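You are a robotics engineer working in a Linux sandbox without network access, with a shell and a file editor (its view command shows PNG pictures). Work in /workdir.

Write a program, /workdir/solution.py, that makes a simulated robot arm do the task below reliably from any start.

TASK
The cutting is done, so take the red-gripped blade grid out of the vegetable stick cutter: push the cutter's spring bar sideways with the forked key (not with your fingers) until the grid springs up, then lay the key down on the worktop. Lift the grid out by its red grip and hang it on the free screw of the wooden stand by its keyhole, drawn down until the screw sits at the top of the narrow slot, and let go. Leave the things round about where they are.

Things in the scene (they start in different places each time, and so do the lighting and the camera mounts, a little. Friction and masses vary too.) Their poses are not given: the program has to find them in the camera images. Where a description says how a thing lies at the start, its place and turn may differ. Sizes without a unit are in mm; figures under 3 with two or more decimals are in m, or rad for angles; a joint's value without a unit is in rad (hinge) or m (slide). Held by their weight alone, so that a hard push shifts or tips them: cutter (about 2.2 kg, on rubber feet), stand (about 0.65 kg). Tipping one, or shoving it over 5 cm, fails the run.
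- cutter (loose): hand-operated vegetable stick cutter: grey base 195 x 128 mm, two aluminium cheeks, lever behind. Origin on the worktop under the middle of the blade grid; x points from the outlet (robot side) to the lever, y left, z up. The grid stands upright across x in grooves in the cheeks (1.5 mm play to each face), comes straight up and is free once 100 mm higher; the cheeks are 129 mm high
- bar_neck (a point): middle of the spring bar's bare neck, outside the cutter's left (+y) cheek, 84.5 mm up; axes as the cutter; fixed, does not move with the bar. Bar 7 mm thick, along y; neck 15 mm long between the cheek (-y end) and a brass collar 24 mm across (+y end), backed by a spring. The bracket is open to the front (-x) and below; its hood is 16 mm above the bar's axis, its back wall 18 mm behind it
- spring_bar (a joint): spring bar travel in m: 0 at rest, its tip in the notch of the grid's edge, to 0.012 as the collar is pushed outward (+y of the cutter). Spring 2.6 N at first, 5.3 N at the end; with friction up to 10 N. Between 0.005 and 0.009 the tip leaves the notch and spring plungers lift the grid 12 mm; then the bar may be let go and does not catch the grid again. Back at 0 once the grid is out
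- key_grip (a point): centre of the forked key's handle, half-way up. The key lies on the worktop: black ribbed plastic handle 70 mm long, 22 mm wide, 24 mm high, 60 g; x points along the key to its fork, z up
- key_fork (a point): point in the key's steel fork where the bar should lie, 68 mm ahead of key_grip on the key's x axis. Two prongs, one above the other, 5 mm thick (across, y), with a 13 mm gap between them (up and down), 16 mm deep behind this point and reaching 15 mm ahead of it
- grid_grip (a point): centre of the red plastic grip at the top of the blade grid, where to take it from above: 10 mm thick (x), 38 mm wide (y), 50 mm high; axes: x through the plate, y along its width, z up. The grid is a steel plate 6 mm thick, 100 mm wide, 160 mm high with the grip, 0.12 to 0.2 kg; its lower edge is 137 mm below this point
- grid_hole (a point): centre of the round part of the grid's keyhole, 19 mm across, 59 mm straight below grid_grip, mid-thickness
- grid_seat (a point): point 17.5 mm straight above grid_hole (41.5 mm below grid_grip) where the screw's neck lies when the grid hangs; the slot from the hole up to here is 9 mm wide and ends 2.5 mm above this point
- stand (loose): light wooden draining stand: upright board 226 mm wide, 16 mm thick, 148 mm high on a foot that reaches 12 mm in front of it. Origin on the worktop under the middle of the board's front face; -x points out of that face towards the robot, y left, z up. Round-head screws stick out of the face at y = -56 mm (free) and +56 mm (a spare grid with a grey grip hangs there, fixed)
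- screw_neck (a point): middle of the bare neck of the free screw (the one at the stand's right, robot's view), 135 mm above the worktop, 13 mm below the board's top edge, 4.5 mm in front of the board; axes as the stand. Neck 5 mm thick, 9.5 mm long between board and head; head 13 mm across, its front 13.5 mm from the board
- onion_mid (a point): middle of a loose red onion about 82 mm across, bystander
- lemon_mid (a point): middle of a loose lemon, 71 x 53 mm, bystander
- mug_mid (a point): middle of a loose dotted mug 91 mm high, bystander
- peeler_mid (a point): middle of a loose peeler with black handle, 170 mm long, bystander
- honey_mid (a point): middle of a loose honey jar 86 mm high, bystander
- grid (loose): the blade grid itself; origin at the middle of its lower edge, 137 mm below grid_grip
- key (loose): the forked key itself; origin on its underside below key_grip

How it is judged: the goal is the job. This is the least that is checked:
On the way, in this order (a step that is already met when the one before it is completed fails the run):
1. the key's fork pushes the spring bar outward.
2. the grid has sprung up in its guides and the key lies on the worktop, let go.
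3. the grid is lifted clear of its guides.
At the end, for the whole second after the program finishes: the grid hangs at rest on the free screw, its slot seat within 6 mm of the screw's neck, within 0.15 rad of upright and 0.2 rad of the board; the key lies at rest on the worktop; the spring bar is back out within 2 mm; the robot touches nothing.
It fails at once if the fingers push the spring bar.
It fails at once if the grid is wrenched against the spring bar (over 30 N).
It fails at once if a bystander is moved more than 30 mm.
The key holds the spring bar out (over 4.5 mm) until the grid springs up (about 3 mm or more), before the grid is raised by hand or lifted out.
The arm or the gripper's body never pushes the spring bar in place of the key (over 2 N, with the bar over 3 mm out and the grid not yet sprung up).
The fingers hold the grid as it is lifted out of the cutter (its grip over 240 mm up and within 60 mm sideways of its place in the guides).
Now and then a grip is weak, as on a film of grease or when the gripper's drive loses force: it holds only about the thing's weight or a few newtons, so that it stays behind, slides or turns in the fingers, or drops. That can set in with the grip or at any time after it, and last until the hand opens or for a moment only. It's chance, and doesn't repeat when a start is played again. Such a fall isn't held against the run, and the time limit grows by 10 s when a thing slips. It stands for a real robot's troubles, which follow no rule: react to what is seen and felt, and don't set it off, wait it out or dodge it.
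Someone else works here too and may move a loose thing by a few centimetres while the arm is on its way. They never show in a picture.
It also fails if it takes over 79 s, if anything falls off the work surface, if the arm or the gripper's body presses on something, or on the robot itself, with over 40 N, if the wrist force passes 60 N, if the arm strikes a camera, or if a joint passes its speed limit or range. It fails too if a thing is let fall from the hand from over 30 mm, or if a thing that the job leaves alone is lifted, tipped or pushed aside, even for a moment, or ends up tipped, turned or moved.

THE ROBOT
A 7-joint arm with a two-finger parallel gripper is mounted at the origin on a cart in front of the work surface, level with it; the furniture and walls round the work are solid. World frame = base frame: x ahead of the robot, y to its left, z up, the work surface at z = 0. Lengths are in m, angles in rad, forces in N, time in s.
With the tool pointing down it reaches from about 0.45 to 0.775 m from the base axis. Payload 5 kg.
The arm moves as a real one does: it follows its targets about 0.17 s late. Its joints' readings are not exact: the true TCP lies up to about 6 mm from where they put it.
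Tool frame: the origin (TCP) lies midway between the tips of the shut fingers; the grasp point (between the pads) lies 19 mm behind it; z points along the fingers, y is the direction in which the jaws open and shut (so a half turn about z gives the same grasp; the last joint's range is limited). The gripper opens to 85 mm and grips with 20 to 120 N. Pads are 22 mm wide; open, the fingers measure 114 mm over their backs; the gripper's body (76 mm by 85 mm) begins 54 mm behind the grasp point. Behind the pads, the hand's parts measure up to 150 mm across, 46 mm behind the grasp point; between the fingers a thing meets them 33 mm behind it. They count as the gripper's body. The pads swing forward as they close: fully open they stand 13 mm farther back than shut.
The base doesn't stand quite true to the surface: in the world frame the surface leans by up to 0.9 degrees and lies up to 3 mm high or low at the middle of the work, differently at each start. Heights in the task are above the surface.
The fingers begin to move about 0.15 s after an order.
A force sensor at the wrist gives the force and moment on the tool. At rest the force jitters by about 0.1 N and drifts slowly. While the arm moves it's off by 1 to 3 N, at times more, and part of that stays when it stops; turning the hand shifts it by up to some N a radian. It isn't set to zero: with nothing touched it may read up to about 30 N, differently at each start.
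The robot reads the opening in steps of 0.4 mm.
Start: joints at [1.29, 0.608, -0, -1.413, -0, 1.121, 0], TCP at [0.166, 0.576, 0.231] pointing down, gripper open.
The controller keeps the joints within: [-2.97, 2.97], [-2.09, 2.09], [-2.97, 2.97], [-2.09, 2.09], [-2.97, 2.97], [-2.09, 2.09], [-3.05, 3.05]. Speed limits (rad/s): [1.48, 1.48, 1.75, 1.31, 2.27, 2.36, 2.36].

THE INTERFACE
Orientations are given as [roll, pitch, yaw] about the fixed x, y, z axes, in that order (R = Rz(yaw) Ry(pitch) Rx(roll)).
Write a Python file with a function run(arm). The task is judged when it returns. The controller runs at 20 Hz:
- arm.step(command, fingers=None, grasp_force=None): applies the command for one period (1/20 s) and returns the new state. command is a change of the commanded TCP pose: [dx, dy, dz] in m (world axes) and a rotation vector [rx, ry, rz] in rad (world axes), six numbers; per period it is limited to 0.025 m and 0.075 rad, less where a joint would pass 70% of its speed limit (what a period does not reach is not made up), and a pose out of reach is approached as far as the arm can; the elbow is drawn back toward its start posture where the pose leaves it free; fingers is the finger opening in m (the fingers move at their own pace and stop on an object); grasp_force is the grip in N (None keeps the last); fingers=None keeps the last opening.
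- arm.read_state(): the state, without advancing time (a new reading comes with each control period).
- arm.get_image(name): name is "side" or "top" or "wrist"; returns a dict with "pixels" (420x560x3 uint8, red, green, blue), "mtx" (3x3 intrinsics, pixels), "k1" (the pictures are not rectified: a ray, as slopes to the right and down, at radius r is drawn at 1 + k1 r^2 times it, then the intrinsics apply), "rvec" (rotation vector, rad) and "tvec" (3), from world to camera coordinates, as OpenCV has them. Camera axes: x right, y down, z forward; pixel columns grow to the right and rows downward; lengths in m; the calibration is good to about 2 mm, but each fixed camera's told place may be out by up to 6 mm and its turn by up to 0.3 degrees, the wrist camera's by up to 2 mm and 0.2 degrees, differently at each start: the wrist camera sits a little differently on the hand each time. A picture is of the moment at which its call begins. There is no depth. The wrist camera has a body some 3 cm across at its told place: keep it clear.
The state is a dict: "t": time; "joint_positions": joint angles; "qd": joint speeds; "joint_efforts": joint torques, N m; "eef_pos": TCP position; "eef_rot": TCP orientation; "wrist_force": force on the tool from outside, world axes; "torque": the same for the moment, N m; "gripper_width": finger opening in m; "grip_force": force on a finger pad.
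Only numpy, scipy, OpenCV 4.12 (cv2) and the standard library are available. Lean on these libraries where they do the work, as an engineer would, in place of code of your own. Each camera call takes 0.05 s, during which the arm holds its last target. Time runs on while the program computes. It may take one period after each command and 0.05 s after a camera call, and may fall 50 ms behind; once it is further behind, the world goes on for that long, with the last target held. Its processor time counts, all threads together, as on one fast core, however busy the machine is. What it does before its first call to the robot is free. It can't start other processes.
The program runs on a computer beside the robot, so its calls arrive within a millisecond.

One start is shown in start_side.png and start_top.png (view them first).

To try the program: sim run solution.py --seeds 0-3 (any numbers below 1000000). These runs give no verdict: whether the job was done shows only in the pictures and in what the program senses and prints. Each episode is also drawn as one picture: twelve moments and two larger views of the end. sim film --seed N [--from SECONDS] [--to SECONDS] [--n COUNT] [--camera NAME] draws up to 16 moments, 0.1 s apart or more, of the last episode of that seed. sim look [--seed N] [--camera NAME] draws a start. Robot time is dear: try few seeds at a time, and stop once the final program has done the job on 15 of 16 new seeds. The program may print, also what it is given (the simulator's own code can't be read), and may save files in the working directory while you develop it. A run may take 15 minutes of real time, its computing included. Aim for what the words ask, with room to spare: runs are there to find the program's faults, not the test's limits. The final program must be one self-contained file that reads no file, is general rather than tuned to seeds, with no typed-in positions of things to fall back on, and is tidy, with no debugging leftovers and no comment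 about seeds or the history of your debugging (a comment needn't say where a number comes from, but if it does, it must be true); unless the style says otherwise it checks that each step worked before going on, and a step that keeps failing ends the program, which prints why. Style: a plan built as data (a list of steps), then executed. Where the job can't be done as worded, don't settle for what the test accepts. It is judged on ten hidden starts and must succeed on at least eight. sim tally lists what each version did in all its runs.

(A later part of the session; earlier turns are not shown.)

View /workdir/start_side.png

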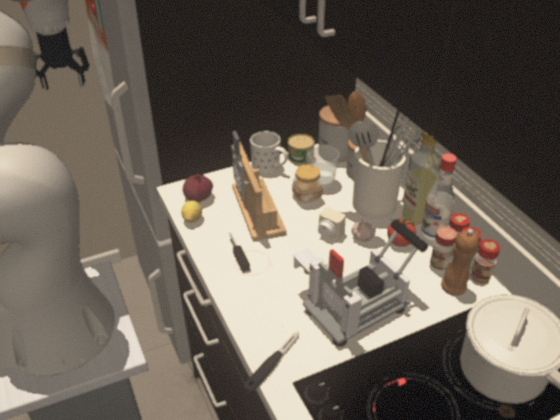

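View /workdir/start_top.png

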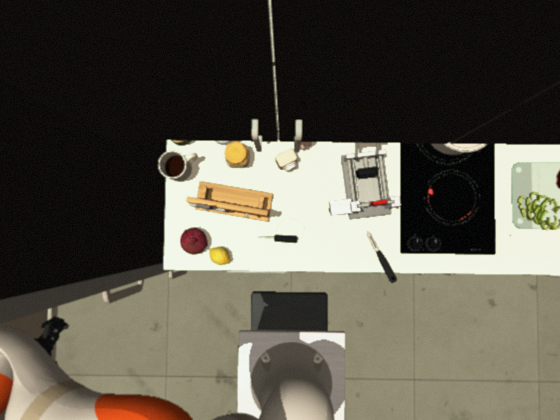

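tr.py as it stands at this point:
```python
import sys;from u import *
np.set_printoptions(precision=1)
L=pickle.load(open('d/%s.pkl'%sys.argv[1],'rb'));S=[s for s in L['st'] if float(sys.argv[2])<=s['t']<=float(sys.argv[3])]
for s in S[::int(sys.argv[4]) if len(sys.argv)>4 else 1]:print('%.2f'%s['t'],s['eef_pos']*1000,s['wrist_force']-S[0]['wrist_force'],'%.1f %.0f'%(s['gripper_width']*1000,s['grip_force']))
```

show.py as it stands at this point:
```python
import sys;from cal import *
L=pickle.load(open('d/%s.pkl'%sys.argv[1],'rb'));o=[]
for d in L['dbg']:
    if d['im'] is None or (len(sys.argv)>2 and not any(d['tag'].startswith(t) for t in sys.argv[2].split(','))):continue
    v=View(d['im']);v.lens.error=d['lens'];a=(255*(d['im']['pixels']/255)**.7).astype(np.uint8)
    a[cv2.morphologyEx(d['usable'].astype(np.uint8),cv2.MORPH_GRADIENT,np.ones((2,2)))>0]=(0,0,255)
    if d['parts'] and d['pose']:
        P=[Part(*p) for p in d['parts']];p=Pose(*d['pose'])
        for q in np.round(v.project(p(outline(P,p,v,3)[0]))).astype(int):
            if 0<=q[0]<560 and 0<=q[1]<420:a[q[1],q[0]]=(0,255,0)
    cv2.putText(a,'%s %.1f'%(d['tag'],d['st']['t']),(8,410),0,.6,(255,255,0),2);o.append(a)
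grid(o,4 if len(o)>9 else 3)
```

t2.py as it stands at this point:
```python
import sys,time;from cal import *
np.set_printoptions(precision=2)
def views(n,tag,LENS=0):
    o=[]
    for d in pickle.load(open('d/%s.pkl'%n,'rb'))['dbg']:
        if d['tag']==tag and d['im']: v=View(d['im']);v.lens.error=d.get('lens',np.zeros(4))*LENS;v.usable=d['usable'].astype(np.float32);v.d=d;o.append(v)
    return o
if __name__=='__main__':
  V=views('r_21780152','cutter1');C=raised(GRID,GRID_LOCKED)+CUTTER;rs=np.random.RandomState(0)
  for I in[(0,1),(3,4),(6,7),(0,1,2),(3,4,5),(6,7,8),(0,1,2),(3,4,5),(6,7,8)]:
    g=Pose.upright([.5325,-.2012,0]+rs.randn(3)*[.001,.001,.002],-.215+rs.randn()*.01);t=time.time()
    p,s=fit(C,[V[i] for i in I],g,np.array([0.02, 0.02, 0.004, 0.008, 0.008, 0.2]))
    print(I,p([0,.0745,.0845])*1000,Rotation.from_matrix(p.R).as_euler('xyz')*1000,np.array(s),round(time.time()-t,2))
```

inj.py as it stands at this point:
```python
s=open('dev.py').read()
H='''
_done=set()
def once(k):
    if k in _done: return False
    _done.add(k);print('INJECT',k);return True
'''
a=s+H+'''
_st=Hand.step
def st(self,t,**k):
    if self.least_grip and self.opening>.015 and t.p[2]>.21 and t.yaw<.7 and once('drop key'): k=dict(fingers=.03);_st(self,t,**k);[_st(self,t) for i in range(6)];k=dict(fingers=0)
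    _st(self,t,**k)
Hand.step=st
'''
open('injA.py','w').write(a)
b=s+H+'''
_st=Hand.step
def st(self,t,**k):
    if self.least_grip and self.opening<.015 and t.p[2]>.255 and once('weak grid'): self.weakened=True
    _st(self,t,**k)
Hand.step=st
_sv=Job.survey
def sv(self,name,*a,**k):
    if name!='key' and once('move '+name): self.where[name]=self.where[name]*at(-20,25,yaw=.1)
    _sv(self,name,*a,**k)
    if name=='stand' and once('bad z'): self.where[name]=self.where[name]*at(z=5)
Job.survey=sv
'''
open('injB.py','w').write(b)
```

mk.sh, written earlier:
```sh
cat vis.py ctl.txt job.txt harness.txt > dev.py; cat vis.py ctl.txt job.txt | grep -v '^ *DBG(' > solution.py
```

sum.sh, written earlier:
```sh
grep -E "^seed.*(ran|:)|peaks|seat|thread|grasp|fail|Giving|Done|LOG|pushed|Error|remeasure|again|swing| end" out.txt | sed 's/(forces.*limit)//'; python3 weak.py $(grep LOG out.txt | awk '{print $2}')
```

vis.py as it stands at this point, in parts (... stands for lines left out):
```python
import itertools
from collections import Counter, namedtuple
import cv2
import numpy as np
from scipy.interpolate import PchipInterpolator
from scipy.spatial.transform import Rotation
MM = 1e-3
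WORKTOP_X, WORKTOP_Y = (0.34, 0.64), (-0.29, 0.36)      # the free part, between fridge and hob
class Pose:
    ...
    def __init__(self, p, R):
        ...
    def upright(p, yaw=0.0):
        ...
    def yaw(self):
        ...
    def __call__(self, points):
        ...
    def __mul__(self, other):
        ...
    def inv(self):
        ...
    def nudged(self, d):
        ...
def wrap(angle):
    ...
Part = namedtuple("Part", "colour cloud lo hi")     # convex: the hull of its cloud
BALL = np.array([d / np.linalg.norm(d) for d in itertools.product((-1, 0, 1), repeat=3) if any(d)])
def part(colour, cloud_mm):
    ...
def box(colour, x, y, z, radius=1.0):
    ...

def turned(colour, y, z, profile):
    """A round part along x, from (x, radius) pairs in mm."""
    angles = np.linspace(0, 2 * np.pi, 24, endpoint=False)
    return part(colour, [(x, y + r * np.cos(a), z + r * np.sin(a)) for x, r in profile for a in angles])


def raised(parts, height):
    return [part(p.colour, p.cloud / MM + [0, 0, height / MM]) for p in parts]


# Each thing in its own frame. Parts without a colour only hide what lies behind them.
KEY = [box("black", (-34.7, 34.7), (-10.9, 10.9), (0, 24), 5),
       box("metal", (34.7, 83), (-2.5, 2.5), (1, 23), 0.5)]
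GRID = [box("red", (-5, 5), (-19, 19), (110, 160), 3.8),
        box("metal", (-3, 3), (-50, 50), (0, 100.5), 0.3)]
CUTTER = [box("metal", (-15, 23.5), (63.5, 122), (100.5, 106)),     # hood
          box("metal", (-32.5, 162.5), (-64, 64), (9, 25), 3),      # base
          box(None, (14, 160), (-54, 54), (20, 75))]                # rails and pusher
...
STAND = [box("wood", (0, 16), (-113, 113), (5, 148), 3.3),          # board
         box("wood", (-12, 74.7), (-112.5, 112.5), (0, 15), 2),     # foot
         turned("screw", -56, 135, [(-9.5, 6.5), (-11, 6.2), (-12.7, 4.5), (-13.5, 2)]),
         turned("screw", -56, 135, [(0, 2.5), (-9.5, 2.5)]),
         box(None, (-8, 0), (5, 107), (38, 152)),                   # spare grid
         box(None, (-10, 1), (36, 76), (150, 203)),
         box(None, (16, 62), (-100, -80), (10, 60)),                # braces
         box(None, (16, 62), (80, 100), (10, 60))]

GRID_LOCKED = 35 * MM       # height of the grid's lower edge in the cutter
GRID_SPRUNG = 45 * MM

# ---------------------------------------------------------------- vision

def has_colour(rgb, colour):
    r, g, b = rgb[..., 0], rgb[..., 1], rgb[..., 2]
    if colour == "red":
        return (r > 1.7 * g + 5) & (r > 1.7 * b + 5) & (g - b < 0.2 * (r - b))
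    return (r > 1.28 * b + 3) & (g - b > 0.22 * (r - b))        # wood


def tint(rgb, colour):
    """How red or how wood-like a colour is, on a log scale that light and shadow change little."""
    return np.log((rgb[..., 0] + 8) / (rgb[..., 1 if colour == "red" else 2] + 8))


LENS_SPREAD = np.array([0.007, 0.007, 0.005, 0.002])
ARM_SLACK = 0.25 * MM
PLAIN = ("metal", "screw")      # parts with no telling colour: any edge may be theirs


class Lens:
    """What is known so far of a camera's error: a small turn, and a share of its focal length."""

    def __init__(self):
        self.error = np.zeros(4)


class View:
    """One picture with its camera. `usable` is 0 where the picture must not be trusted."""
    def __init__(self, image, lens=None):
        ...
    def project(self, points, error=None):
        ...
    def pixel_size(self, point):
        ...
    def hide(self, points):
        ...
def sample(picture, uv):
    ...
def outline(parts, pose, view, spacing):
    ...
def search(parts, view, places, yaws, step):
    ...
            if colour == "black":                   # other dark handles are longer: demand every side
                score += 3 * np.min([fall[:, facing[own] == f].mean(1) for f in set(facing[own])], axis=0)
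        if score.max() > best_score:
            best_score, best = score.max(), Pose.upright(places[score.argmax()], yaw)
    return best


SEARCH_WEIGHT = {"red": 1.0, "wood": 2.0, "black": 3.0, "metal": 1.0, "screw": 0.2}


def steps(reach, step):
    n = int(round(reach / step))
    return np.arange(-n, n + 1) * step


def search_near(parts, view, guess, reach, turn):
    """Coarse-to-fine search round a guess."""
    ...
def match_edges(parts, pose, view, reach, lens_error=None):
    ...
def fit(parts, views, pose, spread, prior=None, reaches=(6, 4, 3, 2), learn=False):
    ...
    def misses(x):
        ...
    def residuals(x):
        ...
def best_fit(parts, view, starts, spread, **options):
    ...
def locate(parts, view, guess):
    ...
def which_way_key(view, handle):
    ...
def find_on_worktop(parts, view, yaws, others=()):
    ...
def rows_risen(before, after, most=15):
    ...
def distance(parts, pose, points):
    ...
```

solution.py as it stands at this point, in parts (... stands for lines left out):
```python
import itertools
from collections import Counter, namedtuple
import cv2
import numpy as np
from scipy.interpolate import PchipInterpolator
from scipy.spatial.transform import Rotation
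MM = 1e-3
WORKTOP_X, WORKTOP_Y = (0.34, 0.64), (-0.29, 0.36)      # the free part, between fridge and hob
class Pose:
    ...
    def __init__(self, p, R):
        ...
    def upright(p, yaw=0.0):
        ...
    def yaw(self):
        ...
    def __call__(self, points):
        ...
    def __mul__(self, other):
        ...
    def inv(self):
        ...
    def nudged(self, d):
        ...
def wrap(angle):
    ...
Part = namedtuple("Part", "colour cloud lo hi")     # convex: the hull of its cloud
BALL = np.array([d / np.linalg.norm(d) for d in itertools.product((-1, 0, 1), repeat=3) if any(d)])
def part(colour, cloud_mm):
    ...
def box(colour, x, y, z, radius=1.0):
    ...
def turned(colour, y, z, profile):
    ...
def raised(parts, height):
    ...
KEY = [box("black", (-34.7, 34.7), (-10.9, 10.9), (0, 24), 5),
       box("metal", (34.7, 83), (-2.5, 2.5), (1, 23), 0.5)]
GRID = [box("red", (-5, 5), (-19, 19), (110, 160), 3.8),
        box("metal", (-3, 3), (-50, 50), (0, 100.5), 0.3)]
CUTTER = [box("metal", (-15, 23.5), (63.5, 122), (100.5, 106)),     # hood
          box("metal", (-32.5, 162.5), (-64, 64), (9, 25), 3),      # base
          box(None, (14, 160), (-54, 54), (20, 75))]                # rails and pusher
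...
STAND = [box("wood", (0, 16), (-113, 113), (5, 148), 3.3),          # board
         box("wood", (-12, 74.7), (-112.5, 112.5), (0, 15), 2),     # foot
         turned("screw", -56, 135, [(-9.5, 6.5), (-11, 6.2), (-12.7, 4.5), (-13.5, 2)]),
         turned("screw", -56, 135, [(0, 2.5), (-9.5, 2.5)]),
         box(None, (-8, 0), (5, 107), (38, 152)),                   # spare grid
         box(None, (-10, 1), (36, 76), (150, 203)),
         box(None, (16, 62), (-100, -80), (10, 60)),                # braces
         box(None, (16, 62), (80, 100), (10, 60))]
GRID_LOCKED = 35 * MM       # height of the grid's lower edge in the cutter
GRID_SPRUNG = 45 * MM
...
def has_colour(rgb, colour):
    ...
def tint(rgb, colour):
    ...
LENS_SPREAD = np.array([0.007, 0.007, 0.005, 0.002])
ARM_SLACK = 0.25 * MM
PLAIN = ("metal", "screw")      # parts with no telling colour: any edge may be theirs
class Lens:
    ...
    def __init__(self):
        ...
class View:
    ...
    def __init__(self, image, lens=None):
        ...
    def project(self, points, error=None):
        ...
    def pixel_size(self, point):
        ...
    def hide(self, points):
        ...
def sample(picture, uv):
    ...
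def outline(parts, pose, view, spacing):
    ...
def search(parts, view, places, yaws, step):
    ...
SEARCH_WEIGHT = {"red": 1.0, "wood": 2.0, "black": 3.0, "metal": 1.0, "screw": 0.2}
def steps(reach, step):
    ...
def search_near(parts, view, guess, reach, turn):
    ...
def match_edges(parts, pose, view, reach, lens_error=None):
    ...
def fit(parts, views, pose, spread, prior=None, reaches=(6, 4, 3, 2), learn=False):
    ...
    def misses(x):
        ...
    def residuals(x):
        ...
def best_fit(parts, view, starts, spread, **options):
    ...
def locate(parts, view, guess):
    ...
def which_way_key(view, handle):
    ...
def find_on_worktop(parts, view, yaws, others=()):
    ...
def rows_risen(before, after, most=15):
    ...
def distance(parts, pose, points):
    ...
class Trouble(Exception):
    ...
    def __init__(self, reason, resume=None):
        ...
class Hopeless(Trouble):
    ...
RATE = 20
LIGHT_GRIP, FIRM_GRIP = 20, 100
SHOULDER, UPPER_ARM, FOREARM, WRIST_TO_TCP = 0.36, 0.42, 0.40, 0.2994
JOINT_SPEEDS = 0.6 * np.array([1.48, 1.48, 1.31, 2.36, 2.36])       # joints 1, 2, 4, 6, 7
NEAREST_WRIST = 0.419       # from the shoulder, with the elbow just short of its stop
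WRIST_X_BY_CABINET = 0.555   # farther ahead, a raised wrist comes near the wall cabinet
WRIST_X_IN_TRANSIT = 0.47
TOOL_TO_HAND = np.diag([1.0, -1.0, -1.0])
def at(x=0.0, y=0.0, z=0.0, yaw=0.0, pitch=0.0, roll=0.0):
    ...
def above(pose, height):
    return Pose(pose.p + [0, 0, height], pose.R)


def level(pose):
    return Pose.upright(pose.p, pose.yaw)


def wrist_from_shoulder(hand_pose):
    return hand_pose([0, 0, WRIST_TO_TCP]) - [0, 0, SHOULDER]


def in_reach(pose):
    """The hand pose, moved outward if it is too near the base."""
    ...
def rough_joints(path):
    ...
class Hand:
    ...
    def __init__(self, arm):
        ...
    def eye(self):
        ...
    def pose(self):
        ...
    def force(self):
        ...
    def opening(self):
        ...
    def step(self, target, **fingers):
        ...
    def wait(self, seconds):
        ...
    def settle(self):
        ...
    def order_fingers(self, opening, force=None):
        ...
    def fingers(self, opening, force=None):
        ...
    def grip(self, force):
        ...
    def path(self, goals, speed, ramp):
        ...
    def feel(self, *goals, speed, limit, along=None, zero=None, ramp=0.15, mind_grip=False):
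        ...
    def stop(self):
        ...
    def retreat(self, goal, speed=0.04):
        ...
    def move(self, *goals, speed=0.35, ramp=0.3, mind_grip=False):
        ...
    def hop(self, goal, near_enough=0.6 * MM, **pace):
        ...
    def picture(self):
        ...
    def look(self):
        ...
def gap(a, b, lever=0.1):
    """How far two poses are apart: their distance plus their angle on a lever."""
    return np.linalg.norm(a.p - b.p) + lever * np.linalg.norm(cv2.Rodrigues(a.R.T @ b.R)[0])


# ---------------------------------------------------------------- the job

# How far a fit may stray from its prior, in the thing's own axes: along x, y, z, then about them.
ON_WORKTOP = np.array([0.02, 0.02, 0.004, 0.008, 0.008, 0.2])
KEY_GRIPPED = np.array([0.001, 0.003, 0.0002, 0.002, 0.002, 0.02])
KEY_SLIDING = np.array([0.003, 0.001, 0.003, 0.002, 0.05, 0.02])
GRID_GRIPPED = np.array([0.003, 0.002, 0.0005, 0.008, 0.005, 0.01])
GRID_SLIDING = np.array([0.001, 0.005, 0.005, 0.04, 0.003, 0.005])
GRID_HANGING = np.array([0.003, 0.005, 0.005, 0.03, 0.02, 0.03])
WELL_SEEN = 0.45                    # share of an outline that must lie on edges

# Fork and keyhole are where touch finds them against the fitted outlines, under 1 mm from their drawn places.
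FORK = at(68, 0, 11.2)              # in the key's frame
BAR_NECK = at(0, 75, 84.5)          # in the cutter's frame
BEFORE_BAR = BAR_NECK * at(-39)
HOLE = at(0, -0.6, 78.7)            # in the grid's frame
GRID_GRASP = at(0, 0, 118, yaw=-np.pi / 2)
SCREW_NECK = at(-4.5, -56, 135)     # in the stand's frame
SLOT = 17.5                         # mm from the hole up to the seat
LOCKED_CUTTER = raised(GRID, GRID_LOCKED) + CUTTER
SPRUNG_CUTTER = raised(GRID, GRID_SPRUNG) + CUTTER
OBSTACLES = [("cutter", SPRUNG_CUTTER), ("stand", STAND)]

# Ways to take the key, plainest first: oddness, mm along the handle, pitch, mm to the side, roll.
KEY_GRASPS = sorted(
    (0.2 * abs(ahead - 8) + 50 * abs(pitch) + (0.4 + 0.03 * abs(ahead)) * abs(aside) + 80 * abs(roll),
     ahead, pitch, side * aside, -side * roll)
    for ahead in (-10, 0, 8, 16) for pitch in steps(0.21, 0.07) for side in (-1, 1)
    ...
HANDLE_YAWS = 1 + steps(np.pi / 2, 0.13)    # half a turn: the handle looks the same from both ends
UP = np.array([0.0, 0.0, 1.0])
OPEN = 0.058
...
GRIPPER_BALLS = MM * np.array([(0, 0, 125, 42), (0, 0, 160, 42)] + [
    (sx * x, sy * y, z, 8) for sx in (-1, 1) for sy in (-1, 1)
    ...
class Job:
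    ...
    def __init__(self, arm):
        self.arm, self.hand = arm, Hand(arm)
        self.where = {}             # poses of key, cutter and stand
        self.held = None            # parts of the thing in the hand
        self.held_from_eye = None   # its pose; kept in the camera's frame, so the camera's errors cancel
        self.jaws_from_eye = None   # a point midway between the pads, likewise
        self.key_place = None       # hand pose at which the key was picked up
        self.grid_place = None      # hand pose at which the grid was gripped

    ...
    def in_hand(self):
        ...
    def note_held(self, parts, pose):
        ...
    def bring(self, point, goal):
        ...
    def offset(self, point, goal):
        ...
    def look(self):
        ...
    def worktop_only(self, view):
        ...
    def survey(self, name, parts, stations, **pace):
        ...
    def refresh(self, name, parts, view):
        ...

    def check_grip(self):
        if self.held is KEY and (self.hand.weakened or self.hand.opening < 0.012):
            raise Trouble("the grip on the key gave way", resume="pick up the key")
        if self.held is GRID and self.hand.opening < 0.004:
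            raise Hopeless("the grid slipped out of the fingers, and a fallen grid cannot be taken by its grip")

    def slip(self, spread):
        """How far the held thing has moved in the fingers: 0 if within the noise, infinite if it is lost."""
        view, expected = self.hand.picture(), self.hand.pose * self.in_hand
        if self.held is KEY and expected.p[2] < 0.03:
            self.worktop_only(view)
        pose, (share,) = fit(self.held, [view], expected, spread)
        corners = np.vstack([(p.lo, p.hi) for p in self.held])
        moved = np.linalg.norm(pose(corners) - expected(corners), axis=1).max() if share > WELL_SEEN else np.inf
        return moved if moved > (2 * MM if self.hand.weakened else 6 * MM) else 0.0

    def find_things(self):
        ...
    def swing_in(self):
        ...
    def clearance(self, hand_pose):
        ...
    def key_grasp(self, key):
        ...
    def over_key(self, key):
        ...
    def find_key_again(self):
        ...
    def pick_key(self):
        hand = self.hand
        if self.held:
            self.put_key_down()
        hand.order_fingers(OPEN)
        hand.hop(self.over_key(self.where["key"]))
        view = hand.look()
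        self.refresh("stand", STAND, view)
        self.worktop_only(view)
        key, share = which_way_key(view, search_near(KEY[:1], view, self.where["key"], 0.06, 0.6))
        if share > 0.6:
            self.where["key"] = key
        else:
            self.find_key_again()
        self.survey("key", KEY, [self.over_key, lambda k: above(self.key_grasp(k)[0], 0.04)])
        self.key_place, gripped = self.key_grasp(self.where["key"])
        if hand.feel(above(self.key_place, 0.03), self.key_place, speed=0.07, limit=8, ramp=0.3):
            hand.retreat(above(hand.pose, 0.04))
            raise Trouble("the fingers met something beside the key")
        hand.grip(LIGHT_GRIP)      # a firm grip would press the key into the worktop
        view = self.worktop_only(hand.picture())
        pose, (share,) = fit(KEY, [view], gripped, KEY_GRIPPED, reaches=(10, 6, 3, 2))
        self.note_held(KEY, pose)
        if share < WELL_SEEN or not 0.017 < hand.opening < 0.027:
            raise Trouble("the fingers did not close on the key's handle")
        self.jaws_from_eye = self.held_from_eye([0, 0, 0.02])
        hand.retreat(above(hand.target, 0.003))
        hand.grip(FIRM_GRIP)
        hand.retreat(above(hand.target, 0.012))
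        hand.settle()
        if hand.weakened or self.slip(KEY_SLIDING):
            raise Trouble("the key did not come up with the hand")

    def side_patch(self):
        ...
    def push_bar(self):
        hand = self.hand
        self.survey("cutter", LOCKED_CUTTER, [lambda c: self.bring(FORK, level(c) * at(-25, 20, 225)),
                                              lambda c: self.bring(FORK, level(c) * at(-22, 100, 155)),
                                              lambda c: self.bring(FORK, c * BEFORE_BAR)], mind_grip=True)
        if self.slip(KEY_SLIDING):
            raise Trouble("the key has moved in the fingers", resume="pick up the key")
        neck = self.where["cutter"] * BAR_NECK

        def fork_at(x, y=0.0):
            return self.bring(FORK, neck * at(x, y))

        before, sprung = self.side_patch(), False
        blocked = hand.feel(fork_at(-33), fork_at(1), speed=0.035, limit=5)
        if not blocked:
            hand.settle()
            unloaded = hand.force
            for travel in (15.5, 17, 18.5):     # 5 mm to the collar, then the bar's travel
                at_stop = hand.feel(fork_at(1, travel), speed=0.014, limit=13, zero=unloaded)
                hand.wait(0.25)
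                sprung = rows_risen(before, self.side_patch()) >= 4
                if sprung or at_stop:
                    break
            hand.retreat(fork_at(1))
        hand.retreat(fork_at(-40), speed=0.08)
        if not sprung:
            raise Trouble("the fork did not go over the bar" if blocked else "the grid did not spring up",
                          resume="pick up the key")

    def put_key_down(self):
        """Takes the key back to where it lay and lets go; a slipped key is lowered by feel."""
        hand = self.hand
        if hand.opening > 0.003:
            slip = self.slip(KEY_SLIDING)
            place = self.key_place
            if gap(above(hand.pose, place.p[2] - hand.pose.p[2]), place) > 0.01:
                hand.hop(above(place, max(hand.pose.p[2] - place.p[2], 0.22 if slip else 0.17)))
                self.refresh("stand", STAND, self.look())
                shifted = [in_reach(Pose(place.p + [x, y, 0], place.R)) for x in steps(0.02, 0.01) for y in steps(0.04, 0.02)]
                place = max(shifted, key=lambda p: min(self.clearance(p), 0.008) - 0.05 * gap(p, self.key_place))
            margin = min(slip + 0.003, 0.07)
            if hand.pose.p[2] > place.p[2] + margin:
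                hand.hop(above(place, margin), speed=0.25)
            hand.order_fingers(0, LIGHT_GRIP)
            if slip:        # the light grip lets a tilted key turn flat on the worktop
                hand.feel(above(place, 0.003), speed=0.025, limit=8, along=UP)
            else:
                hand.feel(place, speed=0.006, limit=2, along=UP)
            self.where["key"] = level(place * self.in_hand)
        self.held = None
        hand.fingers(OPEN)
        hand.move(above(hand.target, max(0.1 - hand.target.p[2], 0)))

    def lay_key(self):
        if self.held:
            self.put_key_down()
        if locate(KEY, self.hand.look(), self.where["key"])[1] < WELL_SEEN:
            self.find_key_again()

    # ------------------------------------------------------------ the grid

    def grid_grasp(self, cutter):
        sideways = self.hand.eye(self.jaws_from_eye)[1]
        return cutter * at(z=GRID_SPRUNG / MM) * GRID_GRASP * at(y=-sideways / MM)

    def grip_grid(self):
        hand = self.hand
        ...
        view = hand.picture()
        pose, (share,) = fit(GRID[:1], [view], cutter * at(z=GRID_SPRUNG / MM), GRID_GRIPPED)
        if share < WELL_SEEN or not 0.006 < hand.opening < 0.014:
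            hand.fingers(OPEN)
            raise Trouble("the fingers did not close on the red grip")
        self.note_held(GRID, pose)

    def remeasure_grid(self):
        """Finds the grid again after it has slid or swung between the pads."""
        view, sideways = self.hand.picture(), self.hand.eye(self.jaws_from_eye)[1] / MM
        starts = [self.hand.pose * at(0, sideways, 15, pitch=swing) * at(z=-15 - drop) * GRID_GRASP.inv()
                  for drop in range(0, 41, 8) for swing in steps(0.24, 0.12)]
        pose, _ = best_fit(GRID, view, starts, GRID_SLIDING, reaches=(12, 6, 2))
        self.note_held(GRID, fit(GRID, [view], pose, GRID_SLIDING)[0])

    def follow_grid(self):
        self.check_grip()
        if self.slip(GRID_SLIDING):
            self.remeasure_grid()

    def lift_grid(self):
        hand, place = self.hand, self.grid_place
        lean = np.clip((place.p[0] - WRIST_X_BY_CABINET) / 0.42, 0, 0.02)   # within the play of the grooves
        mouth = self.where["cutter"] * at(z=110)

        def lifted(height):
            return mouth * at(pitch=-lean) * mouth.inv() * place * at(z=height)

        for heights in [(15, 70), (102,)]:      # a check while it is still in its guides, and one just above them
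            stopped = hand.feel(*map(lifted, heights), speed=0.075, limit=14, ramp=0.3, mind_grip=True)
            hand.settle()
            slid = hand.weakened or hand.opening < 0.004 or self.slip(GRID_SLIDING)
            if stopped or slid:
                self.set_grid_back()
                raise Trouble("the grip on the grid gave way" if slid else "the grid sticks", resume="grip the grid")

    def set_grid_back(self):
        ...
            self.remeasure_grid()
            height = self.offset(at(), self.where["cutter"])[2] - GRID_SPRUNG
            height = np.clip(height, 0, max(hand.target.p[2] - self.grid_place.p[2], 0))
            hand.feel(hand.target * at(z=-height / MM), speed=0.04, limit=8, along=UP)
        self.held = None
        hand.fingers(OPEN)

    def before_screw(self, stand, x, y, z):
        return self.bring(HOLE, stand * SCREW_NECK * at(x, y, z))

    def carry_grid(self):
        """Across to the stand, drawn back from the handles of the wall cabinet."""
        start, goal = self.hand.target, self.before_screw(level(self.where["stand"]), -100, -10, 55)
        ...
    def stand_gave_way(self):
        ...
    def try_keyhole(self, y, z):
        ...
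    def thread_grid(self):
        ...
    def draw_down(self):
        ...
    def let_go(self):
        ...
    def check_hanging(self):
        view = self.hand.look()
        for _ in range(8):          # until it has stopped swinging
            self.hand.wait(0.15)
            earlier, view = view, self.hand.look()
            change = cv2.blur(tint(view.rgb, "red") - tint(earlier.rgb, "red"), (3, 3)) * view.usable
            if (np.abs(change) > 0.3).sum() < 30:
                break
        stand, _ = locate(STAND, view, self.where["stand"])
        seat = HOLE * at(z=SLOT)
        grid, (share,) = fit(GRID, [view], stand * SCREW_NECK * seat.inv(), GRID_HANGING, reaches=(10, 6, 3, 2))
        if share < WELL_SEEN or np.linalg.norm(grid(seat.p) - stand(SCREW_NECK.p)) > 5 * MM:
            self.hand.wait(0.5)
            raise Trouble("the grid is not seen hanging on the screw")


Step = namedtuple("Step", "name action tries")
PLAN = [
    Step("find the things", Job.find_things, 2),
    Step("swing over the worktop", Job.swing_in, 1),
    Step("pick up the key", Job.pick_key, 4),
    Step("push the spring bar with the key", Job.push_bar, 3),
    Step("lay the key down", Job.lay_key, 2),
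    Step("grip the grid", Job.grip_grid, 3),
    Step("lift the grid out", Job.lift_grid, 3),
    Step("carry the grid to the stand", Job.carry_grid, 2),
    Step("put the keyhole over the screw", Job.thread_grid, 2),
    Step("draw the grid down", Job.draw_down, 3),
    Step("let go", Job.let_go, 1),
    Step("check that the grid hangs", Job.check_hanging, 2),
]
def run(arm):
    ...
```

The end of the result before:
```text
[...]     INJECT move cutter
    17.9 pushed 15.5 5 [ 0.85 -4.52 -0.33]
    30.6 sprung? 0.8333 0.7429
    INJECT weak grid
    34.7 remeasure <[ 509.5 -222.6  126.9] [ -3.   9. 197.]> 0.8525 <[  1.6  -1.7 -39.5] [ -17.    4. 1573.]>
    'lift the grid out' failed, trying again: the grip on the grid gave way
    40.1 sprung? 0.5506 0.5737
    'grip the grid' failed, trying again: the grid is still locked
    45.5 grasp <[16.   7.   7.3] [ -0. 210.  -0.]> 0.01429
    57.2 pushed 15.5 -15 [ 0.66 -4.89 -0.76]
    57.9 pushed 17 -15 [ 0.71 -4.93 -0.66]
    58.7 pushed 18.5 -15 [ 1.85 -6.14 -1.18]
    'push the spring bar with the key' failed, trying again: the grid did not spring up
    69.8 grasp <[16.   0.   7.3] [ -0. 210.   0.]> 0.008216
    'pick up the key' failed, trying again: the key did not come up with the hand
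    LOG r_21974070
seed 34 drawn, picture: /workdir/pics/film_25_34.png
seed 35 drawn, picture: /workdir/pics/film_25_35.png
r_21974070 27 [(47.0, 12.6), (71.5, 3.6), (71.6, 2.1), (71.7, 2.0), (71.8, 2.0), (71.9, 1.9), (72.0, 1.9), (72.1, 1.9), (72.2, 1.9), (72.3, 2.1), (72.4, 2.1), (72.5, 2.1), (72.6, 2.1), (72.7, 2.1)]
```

```bash
cd /workdir; python3 tr.py r_21974728 34.2 37.2 2; echo;python3 tr.py r_21974070 70.5 74 2; tail -12 out.txt;  python3 show.py r_21974070 remeasure,cutter1,keyheld; python3 -c "
from t2 import *
V=views('r_21974070','side');grid([zoom(v.d['im'],270,200,100,100,5) for v in (V[0],V[1],V[3])],3,'pics/b.png')"
```

View /workdir/pics/b.png

```text
34.21 [ 558.8 -186.6  229.4] [0. 0. 0.] 9.0 98
34.31 [ 558.8 -186.6  229.9] [ 0.1  0.  -0.5] 9.0 98
34.41 [ 558.8 -186.6  231.9] [ 0.4  0.3 -0.8] 9.0 98
34.51 [ 558.8 -186.7  235.9] [ 0.7  0.5 -0. ] 9.0 98
34.61 [ 558.8 -186.8  241.8] [ 0.1 -0.4 -0.5] 9.0 98
34.71 [ 558.9 -187.1  248.3] [-0.4 -2.   2.8] 9.0 98
34.81 [ 559.  -187.2  248.3] [-0.2 -2.7  0.3] 9.0 98
34.91 [ 558.8 -187.   246.3] [-0.  -2.1  0.2] 9.0 98
35.01 [ 558.8 -187.   245.5] [-0.  -2.4  0.5] 9.0 98
35.11 [ 558.8 -186.9  245.2] [ 0.2 -2.3  0.5] 9.0 98
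35.21 [ 558.8 -187.   245.1] [ 0.1 -2.4  0.6] 9.0 98
35.31 [ 558.8 -186.9  245.1] [ 0.1 -2.4  0.6] 9.0 98
35.61 [ 558.8 -187.   244.9] [ 0.2 -2.5  0.9] 9.0 98
35.71 [ 558.8 -186.9  243.7] [ 0.5 -2.3  1.2] 9.0 98
35.81 [ 559.  -186.9  241.1] [-0.4  0.3 21. ] 9.0 101
35.91 [ 559.4 -186.8  239.9] [-2.7  1.1 31.2] 9.0 103
36.01 [ 559.3 -187.   240.8] [-1.3 -1.4 16.9] 9.0 100
36.11 [ 559.2 -187.   241.2] [-0.7 -1.9 13.4] 9.0 100
36.21 [ 559.2 -187.   241.4] [-0.5 -2.1 11.8] 9.0 99
36.31 [ 559.2 -187.   241.4] [-0.4 -2.3 11.2] 9.0 99
36.41 [ 559.1 -186.9  241.3] [-0.1 -2.3  1.8] 14.6 0
36.51 [ 559.  -186.9  241.1] [ 0.2 -2.4  2.1] 29.6 0
36.61 [ 559.  -186.9  241.1] [ 0.2 -2.4  2.1] 44.6 0
36.71 [ 559.  -186.9  241.1] [ 0.2 -2.5  2. ] 57.8 0
36.81 [ 559.  -186.9  241.1] [ 0.4 -2.4  2. ] 58.1 0
36.91 [ 559.  -186.9  241.1] [ 0.3 -2.4  1.9] 58.1 0
37.01 [ 559.  -186.9  241.1] [ 0.5 -2.6  1.9] 58.1 0
37.11 [ 558.  -186.1  241.6] [ 0.6 -3.6  1.8] 58.1 0

70.50 [466.4 -34.4  15.8] [0. 0. 0.] 58.1 0
70.60 [466.4 -34.4  11.1] [-0.6 -0.1  0.1] 58.1 0
70.70 [466.3 -34.4   8.3] [-0.6  0.   0.3] 58.1 0
70.80 [466.3 -34.4   7.2] [-0.7  0.1  0.2] 58.1 0
70.90 [466.4 -34.4   6.8] [-0.8 -0.   0.7] 58.1 0
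71.00 [466.4 -34.4   6.7] [-0.8 -0.1  0.5] 44.6 0
71.10 [466.4 -34.4   6.6] [-0.7 -0.3  0.6] 29.6 0
71.20 [466.4 -34.4   6.7] [-1.2 -0.1  4.6] 21.4 24
71.30 [466.4 -34.4   6.7] [-1.3 -0.1  4.8] 21.4 24
71.40 [466.4 -34.4   6.6] [-0.7 -0.3  1. ] 21.8 14
71.55 [466.4 -34.4   6.6] [-0.6 -0.3  0.6] 22.1 2
71.65 [466.4 -34.4   7. ] [-0.5  0.   0.6] 22.1 2
71.75 [466.4 -34.4   8.2] [-1.  -0.2  0.4] 22.1 2
71.85 [466.4 -34.4   9.1] [-1.   0.1  0.1] 22.1 2
71.95 [466.4 -34.4   9.4] [-0.8 -0.1  0.3] 22.1 2
72.05 [466.4 -34.4   9.5] [-0.7  0.1  0.2] 22.1 2
72.15 [466.4 -34.4   9.6] [-0.7 -0.1  0.2] 22.1 2
72.25 [466.4 -34.4   9.6] [-0.7 -0.1  0.1] 22.1 2
72.35 [466.4 -34.4   9.7] [-0.4 -0.   0. ] 22.1 2
72.45 [466.3 -34.4  10.8] [-0.8 -0.  -0.3] 22.1 2
72.55 [466.3 -34.4  13.2] [-0.9 -0.2  0.2] 21.8 2
72.65 [466.4 -34.4  16.3] [-0.8 -0.5  0.2] 21.8 2
72.75 [466.4 -34.4  19.2] [-0.6 -0.3  0.5] 19.5 54
72.85 [466.4 -34.4  20.7] [-0.6 -0.2  0. ] 16.9 98
72.95 [466.4 -34.4  21.3] [-0.7  0.1 -0.3] 16.9 98
73.05 [466.4 -34.4  21.5] [-0.5 -0.  -0.6] 16.9 98
73.20 [466.4 -34.4  21.4] [-0.7 -0.1 -0. ] 16.9 98
73.30 [466.4 -34.4  20.2] [-0.5  0.   0. ] 16.9 98
73.40 [466.5 -34.4  18.7] [-5.4  3.  50.3] 16.9 105
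    67.7 way <[455.8 -44.4  -1.6] [  1.  -0. 731.]> 0.8235
    67.8 key1 <[455.8 -44.5  -1.8] [  2.  -0. 732.]> 0.8382
    69.6 key1 <[454.9 -45.1  -1.5] [  1.   1. 740.]> 0.9836
    69.7 key <[454.6 -45.2  -0.7] [  0.   0. 739.]> [0.87 0.98] [-7.15  8.41 -4.52 -0.42]
    69.8 grasp <[16.   0.   7.3] [ -0. 210.   0.]> 0.008216
    71.5 keyheld <[455.7 -46.7  -0.7] [  0.   1. 749.]> 0.7778 <[-14.3  -1.9 -10.5] [  -2. -210.   10.]> 0.02175 3.577
    'pick up the key' failed, trying again: the key did not come up with the hand
    73.1 slip <[454.4 -48.2  11.5] [  0.  29. 757.]> 0.5035 <[-2.  -0.3 -2.8] [-0. 29.  8.]> [0.23] 0.01688 98.06
    LOG r_21974070
seed 34 drawn, picture: /workdir/pics/film_25_34.png
seed 35 drawn, picture: /workdir/pics/film_25_35.png
2 run
```

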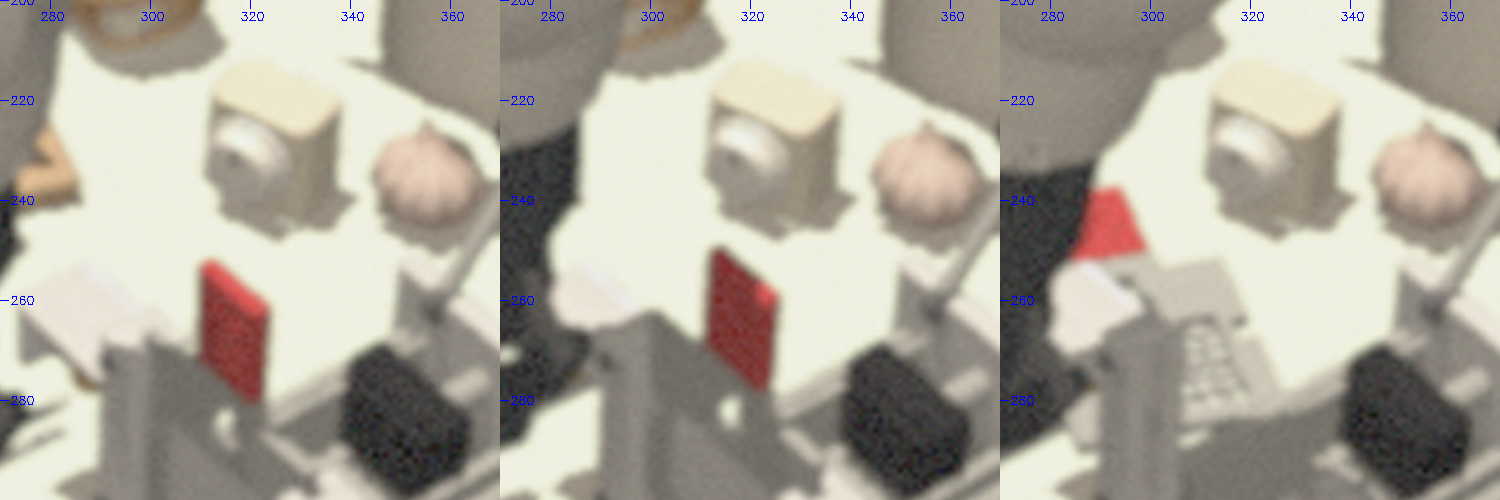

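```bash
cd /workdir; python3 - <<'E'
def rep(s,a,b):
    assert a in s,a
    return s.replace(a,b)
s=open('vis.py').read()
s=rep(s,'''def raised(parts, height):
    return [part(p.colour, p.cloud / MM + [0, 0, height / MM]) for p in parts]''','''def placed(parts, pose):
    return [part(p.colour, pose(p.cloud) / MM) for p in parts]''')
a=s.index("GRID_LOCKED =");b=s.index("# ---------------------------------------------------------------- vision")
s=s[:a]+'''GRID_LOCKED, GRID_SPRUNG = at(z=35), at(z=45)       # the grid in the cutter's frame
GRID_ON_BAR = at(z=88)                              # slid back from higher up, onto the bar's tip
LOCKED_CUTTER = placed(GRID, GRID_LOCKED) + CUTTER
SPRUNG_CUTTER = placed(GRID, GRID_SPRUNG) + CUTTER


'''+s[b:]
c=open('ctl.txt').read()
a=c.index("def at(");b=c.index("def wrist_from_shoulder");blk=c[a:b];c=c[:a]+c[b:]
a=c.index("def gap(");blk+=c[a:]+"\n\n";c=c[:a].rstrip()+"\n"
s=rep(s,"def wrap(",blk+"def wrap(")
open('ctl.txt','w').write(c)
j=open('job.txt').read()
a=j.index("# How far a fit may stray");b=j.index("# Fork and keyhole");blk=j[a:b];j=j[:a]+j[b:]
a=s.index("LENS_SPREAD =");b=s.index("class Lens");s=s[:a]+s[b:]
s=rep(s,'SEARCH_WEIGHT = {"red": 1.0, "wood": 2.0, "black": 3.0, "metal": 1.0, "screw": 0.2}\n\n\n','')
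s=rep(s,"def has_colour",blk.rstrip()+'''
LENS_SPREAD = np.array([0.007, 0.007, 0.005, 0.002])
ARM_SLACK = 0.25 * MM               # error of the arm's readings from one view to the next
PLAIN = ("metal", "screw")          # parts with no telling colour: any edge may be theirs
SEARCH_WEIGHT = {"red": 1.0, "wood": 2.0, "black": 3.0, "metal": 1.0, "screw": 0.2}


def has_colour''')
open('vis.py','w').write(s)
s=j
s=rep(s,"LOCKED_CUTTER = raised(GRID, GRID_LOCKED) + CUTTER\nSPRUNG_CUTTER = raised(GRID, GRID_SPRUNG) + CUTTER\n","")
s=rep(s,"        self.grid_place = None      # hand pose at which the grid was gripped\n","        self.grid_slid = False      # it may then stand higher in its guides, and askew\n")
s=rep(s,"def slip(self, spread):","def slip(self):");s=rep(s,": 0 if within the noise, infinite if it is lost","; infinite if it is not recognised there")
s=rep(s,"        pose, (share,) = fit(self.held, [view], expected, spread)\n","        spread = KEY_SLIDING if self.held is KEY else GRID_SLIDING\n        pose, (share,) = fit(self.held, [view], expected, spread)\n")
s=rep(s,"""        moved = np.linalg.norm(pose(corners)""","""        return np.linalg.norm(pose(corners)""")
s=rep(s,"        return moved if moved > (2 * MM if self.hand.weakened else 6 * MM) else 0.0\n",'''
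    def slipped(self):
        """A small shift is believed only if the grip was also felt to weaken."""
        return self.slip() > (2 * MM if self.hand.weakened else 6 * MM)
''')
s=s.replace("self.slip(KEY_SLIDING)","self.slipped()").replace("self.slip(GRID_SLIDING)","self.slipped()")
s=rep(s,'''        if share < WELL_SEEN or not 0.017 < hand.opening < 0.027:
            raise Trouble("the fingers did not close on the key's handle")
''','''        if hand.weakened or share < WELL_SEEN or not 0.017 < hand.opening < 0.027:
            raise Trouble("the fingers have no sound grip on the key's handle")
''')
a=s.index("    def put_key_down");b=s.index("    def lay_key")
s=s[:a]+'''    def put_key_down(self):
        """Takes the key back to where it lay, lowers the last of the way by feel and lets go."""
        hand, place = self.hand, self.key_place
        if hand.opening > 0.003 and np.linalg.norm((hand.pose.p - place.p)[:2]) > 0.01:
            hand.hop(above(place, max(hand.pose.p[2] - place.p[2], 0.22 if self.slipped() else 0.17)))
            self.refresh("stand", STAND, self.look())
            nearby = [in_reach(Pose(place.p + [x, y, 0], place.R))
                      for x in steps(0.02, 0.01) for y in steps(0.04, 0.02)]
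            place = max(nearby, key=lambda p: min(self.clearance(p), 0.008) - 0.05 * gap(p, self.key_place))
        if hand.opening > 0.003:
            doubt = 0.07 if hand.weakened or self.slipped() else self.slip() + 0.003
            if hand.pose.p[2] > place.p[2] + doubt:
                hand.hop(above(place, doubt), speed=0.25, mind_grip=not hand.weakened)
            if hand.weakened or doubt > 0.01:       # a light grip lets a tilted key turn flat on the worktop
                hand.fingers(0, LIGHT_GRIP)
            unloaded = hand.force
            for height, speed in [(0.02, 0.03), (0, 0.006)]:
                if (hand.target.p[2] > place.p[2] + height + 0.5 * MM
                        and hand.feel(above(place, height), speed=speed, limit=3, along=UP, zero=unloaded)):
                    break
            self.where["key"] = level(place * self.in_hand)
            DBG('lay', None, None, self.key_place.inv() * hand.pose)
        self.held = None
        hand.fingers(OPEN)
        hand.hop(above(hand.target, max(0.1 - hand.target.p[2], 0)))

'''+s[b:]
s=rep(s,'locate(KEY, self.hand.look(), self.where["key"])','locate(KEY, self.worktop_only(self.hand.look()), self.where["key"])')
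s=rep(s,"self.side_patch()) >= 4","self.side_patch()) >= 3")
s=rep(s,'''            hand.retreat(fork_at(1))
        hand.retreat(fork_at(-40), speed=0.08)
        if not sprung:''','''            felt_spring = (unloaded - hand.force) @ neck.R[:, 1] > 3 and not hand.weakened
            hand.retreat(fork_at(1))
        hand.retreat(fork_at(-40), speed=0.08)
        if not (sprung or felt_spring):         # if only felt, the wrist camera confirms it before the grid is gripped''')
s=rep(s,"before, sprung = self.side_patch(), False","before, sprung, felt_spring = self.side_patch(), False, False")
a=s.index("    def grid_grasp");b=s.index("    def remeasure_grid")
s=s[:a]+'''    def grid_in_guides(self):
        """The grid's pose in the cutter's frame after it has slid back."""
        cutter, views = self.where["cutter"], []
        for station in (at(-15, 20, 265, -np.pi / 2), at(-70, 50, 275, -np.pi / 2)):
            self.hand.hop(level(cutter) * station)
            views.append(self.hand.look())
        cutter, _ = locate(CUTTER, views[-1], cutter)
        starts = [GRID_SPRUNG] + [GRID_ON_BAR * at(z=-50 * roll, roll=roll) for roll in (0, 0.05, 0.1)]
        fits = [fit(GRID[:1], views, cutter * start, GRID_LOOSE, reaches=(12, 6, 3, 2)) for start in starts]
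        grid, shares = max(fits, key=lambda f: min(f[1]))
        DBG('guides', views[-1], GRID, grid, shares, cutter.inv() * grid)
        if min(shares) < WELL_SEEN:
            raise Hopeless("the grid has fallen out of its guides")
        return GRID_SPRUNG if gap(cutter.inv() * grid, GRID_SPRUNG) < 8 * MM else cutter.inv() * grid

    def grip_grid(self):
        hand = self.hand
        grid = self.grid_in_guides() if self.grid_slid else GRID_SPRUNG
        parts, over = placed(GRID, grid) + CUTTER, Pose.upright([0, 0, grid.p[2]])

        def grasp(cutter):
            return cutter * grid * GRID_GRASP * at(y=-hand.eye(self.jaws_from_eye)[1] / MM)

        self.survey("cutter", parts, [lambda c: level(c) * over * at(-70, 60, 205, -np.pi / 2),
                                      lambda c: level(c) * over * at(-12, 0, 175, -np.pi / 2), grasp])
        cutter, view = self.where["cutter"], hand.look()
        free, locked = (best_fit(model, view, [cutter], ON_WORKTOP)[1] for model in (parts, LOCKED_CUTTER))
        DBG('sprung?', None, None, None, free, locked)
        if locked > free and not self.grid_slid:
            hand.hop(above(hand.target, 0.08))
            raise Trouble("the grid is still locked", resume="pick up the key")
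        hand.retreat(grasp(cutter))
        hand.grip(FIRM_GRIP)
        view = hand.picture()
        pose, (share,) = fit(GRID[:1], [view], cutter * grid, GRID_GRIPPED)
        if hand.weakened or share < WELL_SEEN or not 0.006 < hand.opening < 0.014:
            hand.fingers(OPEN)
            raise Trouble("the fingers have no sound hold on the red grip")
        self.note_held(GRID, pose)
        DBG('gridheld', view, GRID, pose, share, self.in_hand * HOLE, hand.opening, hand.state['grip_force'])

'''+s[b:]
a=s.index("    def lift_grid");b=s.index("    def before_screw")
s=s[:a]+'''    def grid_height(self):
        """Of the held grid's lower edge in the cutter, in mm."""
        return self.offset(at(), self.where["cutter"])[2] / MM

    def lift_grid(self):
        hand, start, start_height = self.hand, self.hand.target, self.grid_height()
        lean = np.clip((start.p[0] - WRIST_X_BY_CABINET) / 0.42, 0, 0.02)   # within the play of the grooves
        mouth = self.where["cutter"] * at(z=110)

        def lifted(height):
            return mouth * at(pitch=-lean) * at(z=height - start_height) * mouth.inv() * start

        stopped = hand.feel(lifted(start_height + 15), lifted(110), speed=0.075, limit=14, ramp=0.3, mind_grip=True)
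        hand.settle()
        slid = hand.weakened or hand.opening < 0.004 or self.slipped()
        if stopped or slid:                 # it is still in its guides, and can be set down there
            self.set_grid_back()
            raise Trouble("the grip on the grid gave way" if slid else "the grid sticks", resume="grip the grid")
        if hand.feel(lifted(147), speed=0.1, limit=14, ramp=0.3):
            raise Hopeless("the grid caught at the top of its guides")

    def set_grid_back(self):
        """Lowers the grid onto the plungers, or onto the bar if it is past that, and lets go."""
        hand = self.hand
        if hand.opening > 0.004:
            self.remeasure_grid()
            height, bar = self.grid_height(), GRID_ON_BAR.p[2] / MM
            rest = bar if height > bar - 8 else GRID_SPRUNG.p[2] / MM
            if height > rest + 4:
                down = self.where["cutter"].R[:, 2] * (rest + 4 - height) * MM
                hand.feel(Pose(hand.target.p + down, hand.target.R), speed=0.02, limit=6, along=UP)
        self.held, self.grid_slid = None, True
        hand.fingers(OPEN)

'''+s[b:]
s=s.replace("GRID_HANGING","GRID_LOOSE")
open('job.txt','w').write(s)
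E
sed -i 's/GRID_HANGING/GRID_LOOSE/' vis.py; sed -i 's/t.p\[2\]>.255/t.p[2]>.222/' inj.py; sed -i 's/|INJECT/|INJECT|guides/' sum.sh; sh mk.sh; python3 inj.py; sim run injB.py --seeds 34-35 > out.txt; sh sum.sh
```

```text
seed 34: ran (66.66 s, 3.56 s of it while the program computed)
  peaks : {'wrist_N': 5.24, 'joint_speed': 0.63}
    5.5 grasp <[8. 0. 5.] [0. 0. 0.]> 0.04052
    INJECT move cutter
    17.7 pushed 15.5 8 [-0.25 -4.64 -0.46]
    31.9 sprung? 0.8632 0.7539
    INJECT weak grid
    34.8 remeasure <[ 559.6 -183.3   96. ] [25. -3. 64.]> 0.7934 <[  0.5   0.6 -38.8] [  16.   -0. 1572.]>
    'lift the grid out' failed, trying again: the grip on the grid gave way
    38.5 guides <[ 558.6 -182.8   78.3] [111.  -1.  72.]> [0.95 0.92] <[-0.3  0.7 83.2] [101. -14.  14.]>
    42.1 sprung? 0.9004 0.6897
    INJECT move stand
    INJECT bad z
    53.2 thread False -4.315
    53.4 gaveway <[520.2 157.9   1. ] [-2.  5. 92.]> 0.8723 5.444
    56.0 thread False -4.321
    56.1 gaveway <[525.7 158.2  -1.8] [  2.   2. 127.]> 0.883 7.126
    58.8 thread False -4.204
    59.0 gaveway <[525.2 158.2   0.7] [ -1.   5. 128.]> 0.987 -0.4548
    59.6 thread False -0.1722
    59.8 gaveway <[525.9 158.6  -2.2] [ -0.   4. 126.]> 0.9891 0.2241
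    62.7 seat True 19.56 [0.08 0.03 3.04]
    62.9 gaveway <[525.5 158.   -1. ] [ -0.   4. 128.]> 0.9877 -0.2519
    65.3 end <[529.8 101.3  36.2] [-20.  -2. 125.]> 0.9149 <[-0.   0.1 -0.9] [-18. -10.   2.]> <[ 0.4 -0.  -4.2] [-1.  2. -4.]>
    Done: the grid hangs on the stand and the key lies on the worktop.
    LOG r_21991021
seed 35: ran (65.87 s, 3.72 s of it while the program computed)
  peaks : {'wrist_N': 8.57, 'joint_speed': 0.59}; upsets: ['key was moved 22 mm at 2.8 s']
    6.4 grasp <[16.  13.8  6.7] [-160.    0.    0.]> 0.0094
    INJECT move cutter
    17.8 pushed 15.5 5 [ 1.06 -4.62 -0.24]
    31.4 sprung? 0.8296 0.7579
    INJECT weak grid
    34.3 remeasure <[ 508.8 -219.    96.8] [ 24.   8. 196.]> 0.8017 <[  0.6  -1.5 -38.9] [  10.    3. 1570.]>
    'lift the grid out' failed, trying again: the grip on the grid gave way
    38.0 guides <[ 508.2 -217.8   79.3] [114.  28. 187.]> [0.76 0.98] <[ 1.2  2.  81.6] [116.  31.  -2.]>
    41.8 sprung? 0.8212 0.5604
    INJECT move stand
    INJECT bad z
    53.0 thread False -4.309
    53.2 gaveway <[519.2 168.   -0.1] [   5.    6. -121.]> 0.9494 3.402
    55.6 thread True -10.5
    55.8 gaveway <[520.8 168.   -2.1] [   2.   19. -117.]> 0.7736 3.788
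    58.2 thread False -4.192
    58.3 gaveway <[520.1 167.8  -0.4] [   4.    6. -117.]> 0.987 -0.5621
    59.0 thread False -0.1854
    59.2 gaveway <[520.1 167.8   0. ] [   4.    6. -117.]> 1 -0.5923
    61.9 seat True 18.32 [-0.51 -0.16  4.46]
    62.0 gaveway <[519.9 167.6   0.3] [   2.    6. -117.]> 0.9565 -0.7884
    64.6 end <[509.5 109.6  38.9] [ -38.    4. -100.]> 0.9462 <[-0.8  0.   0.3] [-40. -10.  15.]> <[-0.7 -0.1 -3.3] [1. 8. 2.]>
    Done: the grid hangs on the stand and the key lies on the worktop.
    LOG r_21990566
seed 34 drawn, picture: /workdir/pics/film_27_34.png
seed 35 drawn, picture: /workdir/pics/film_27_35.png
```

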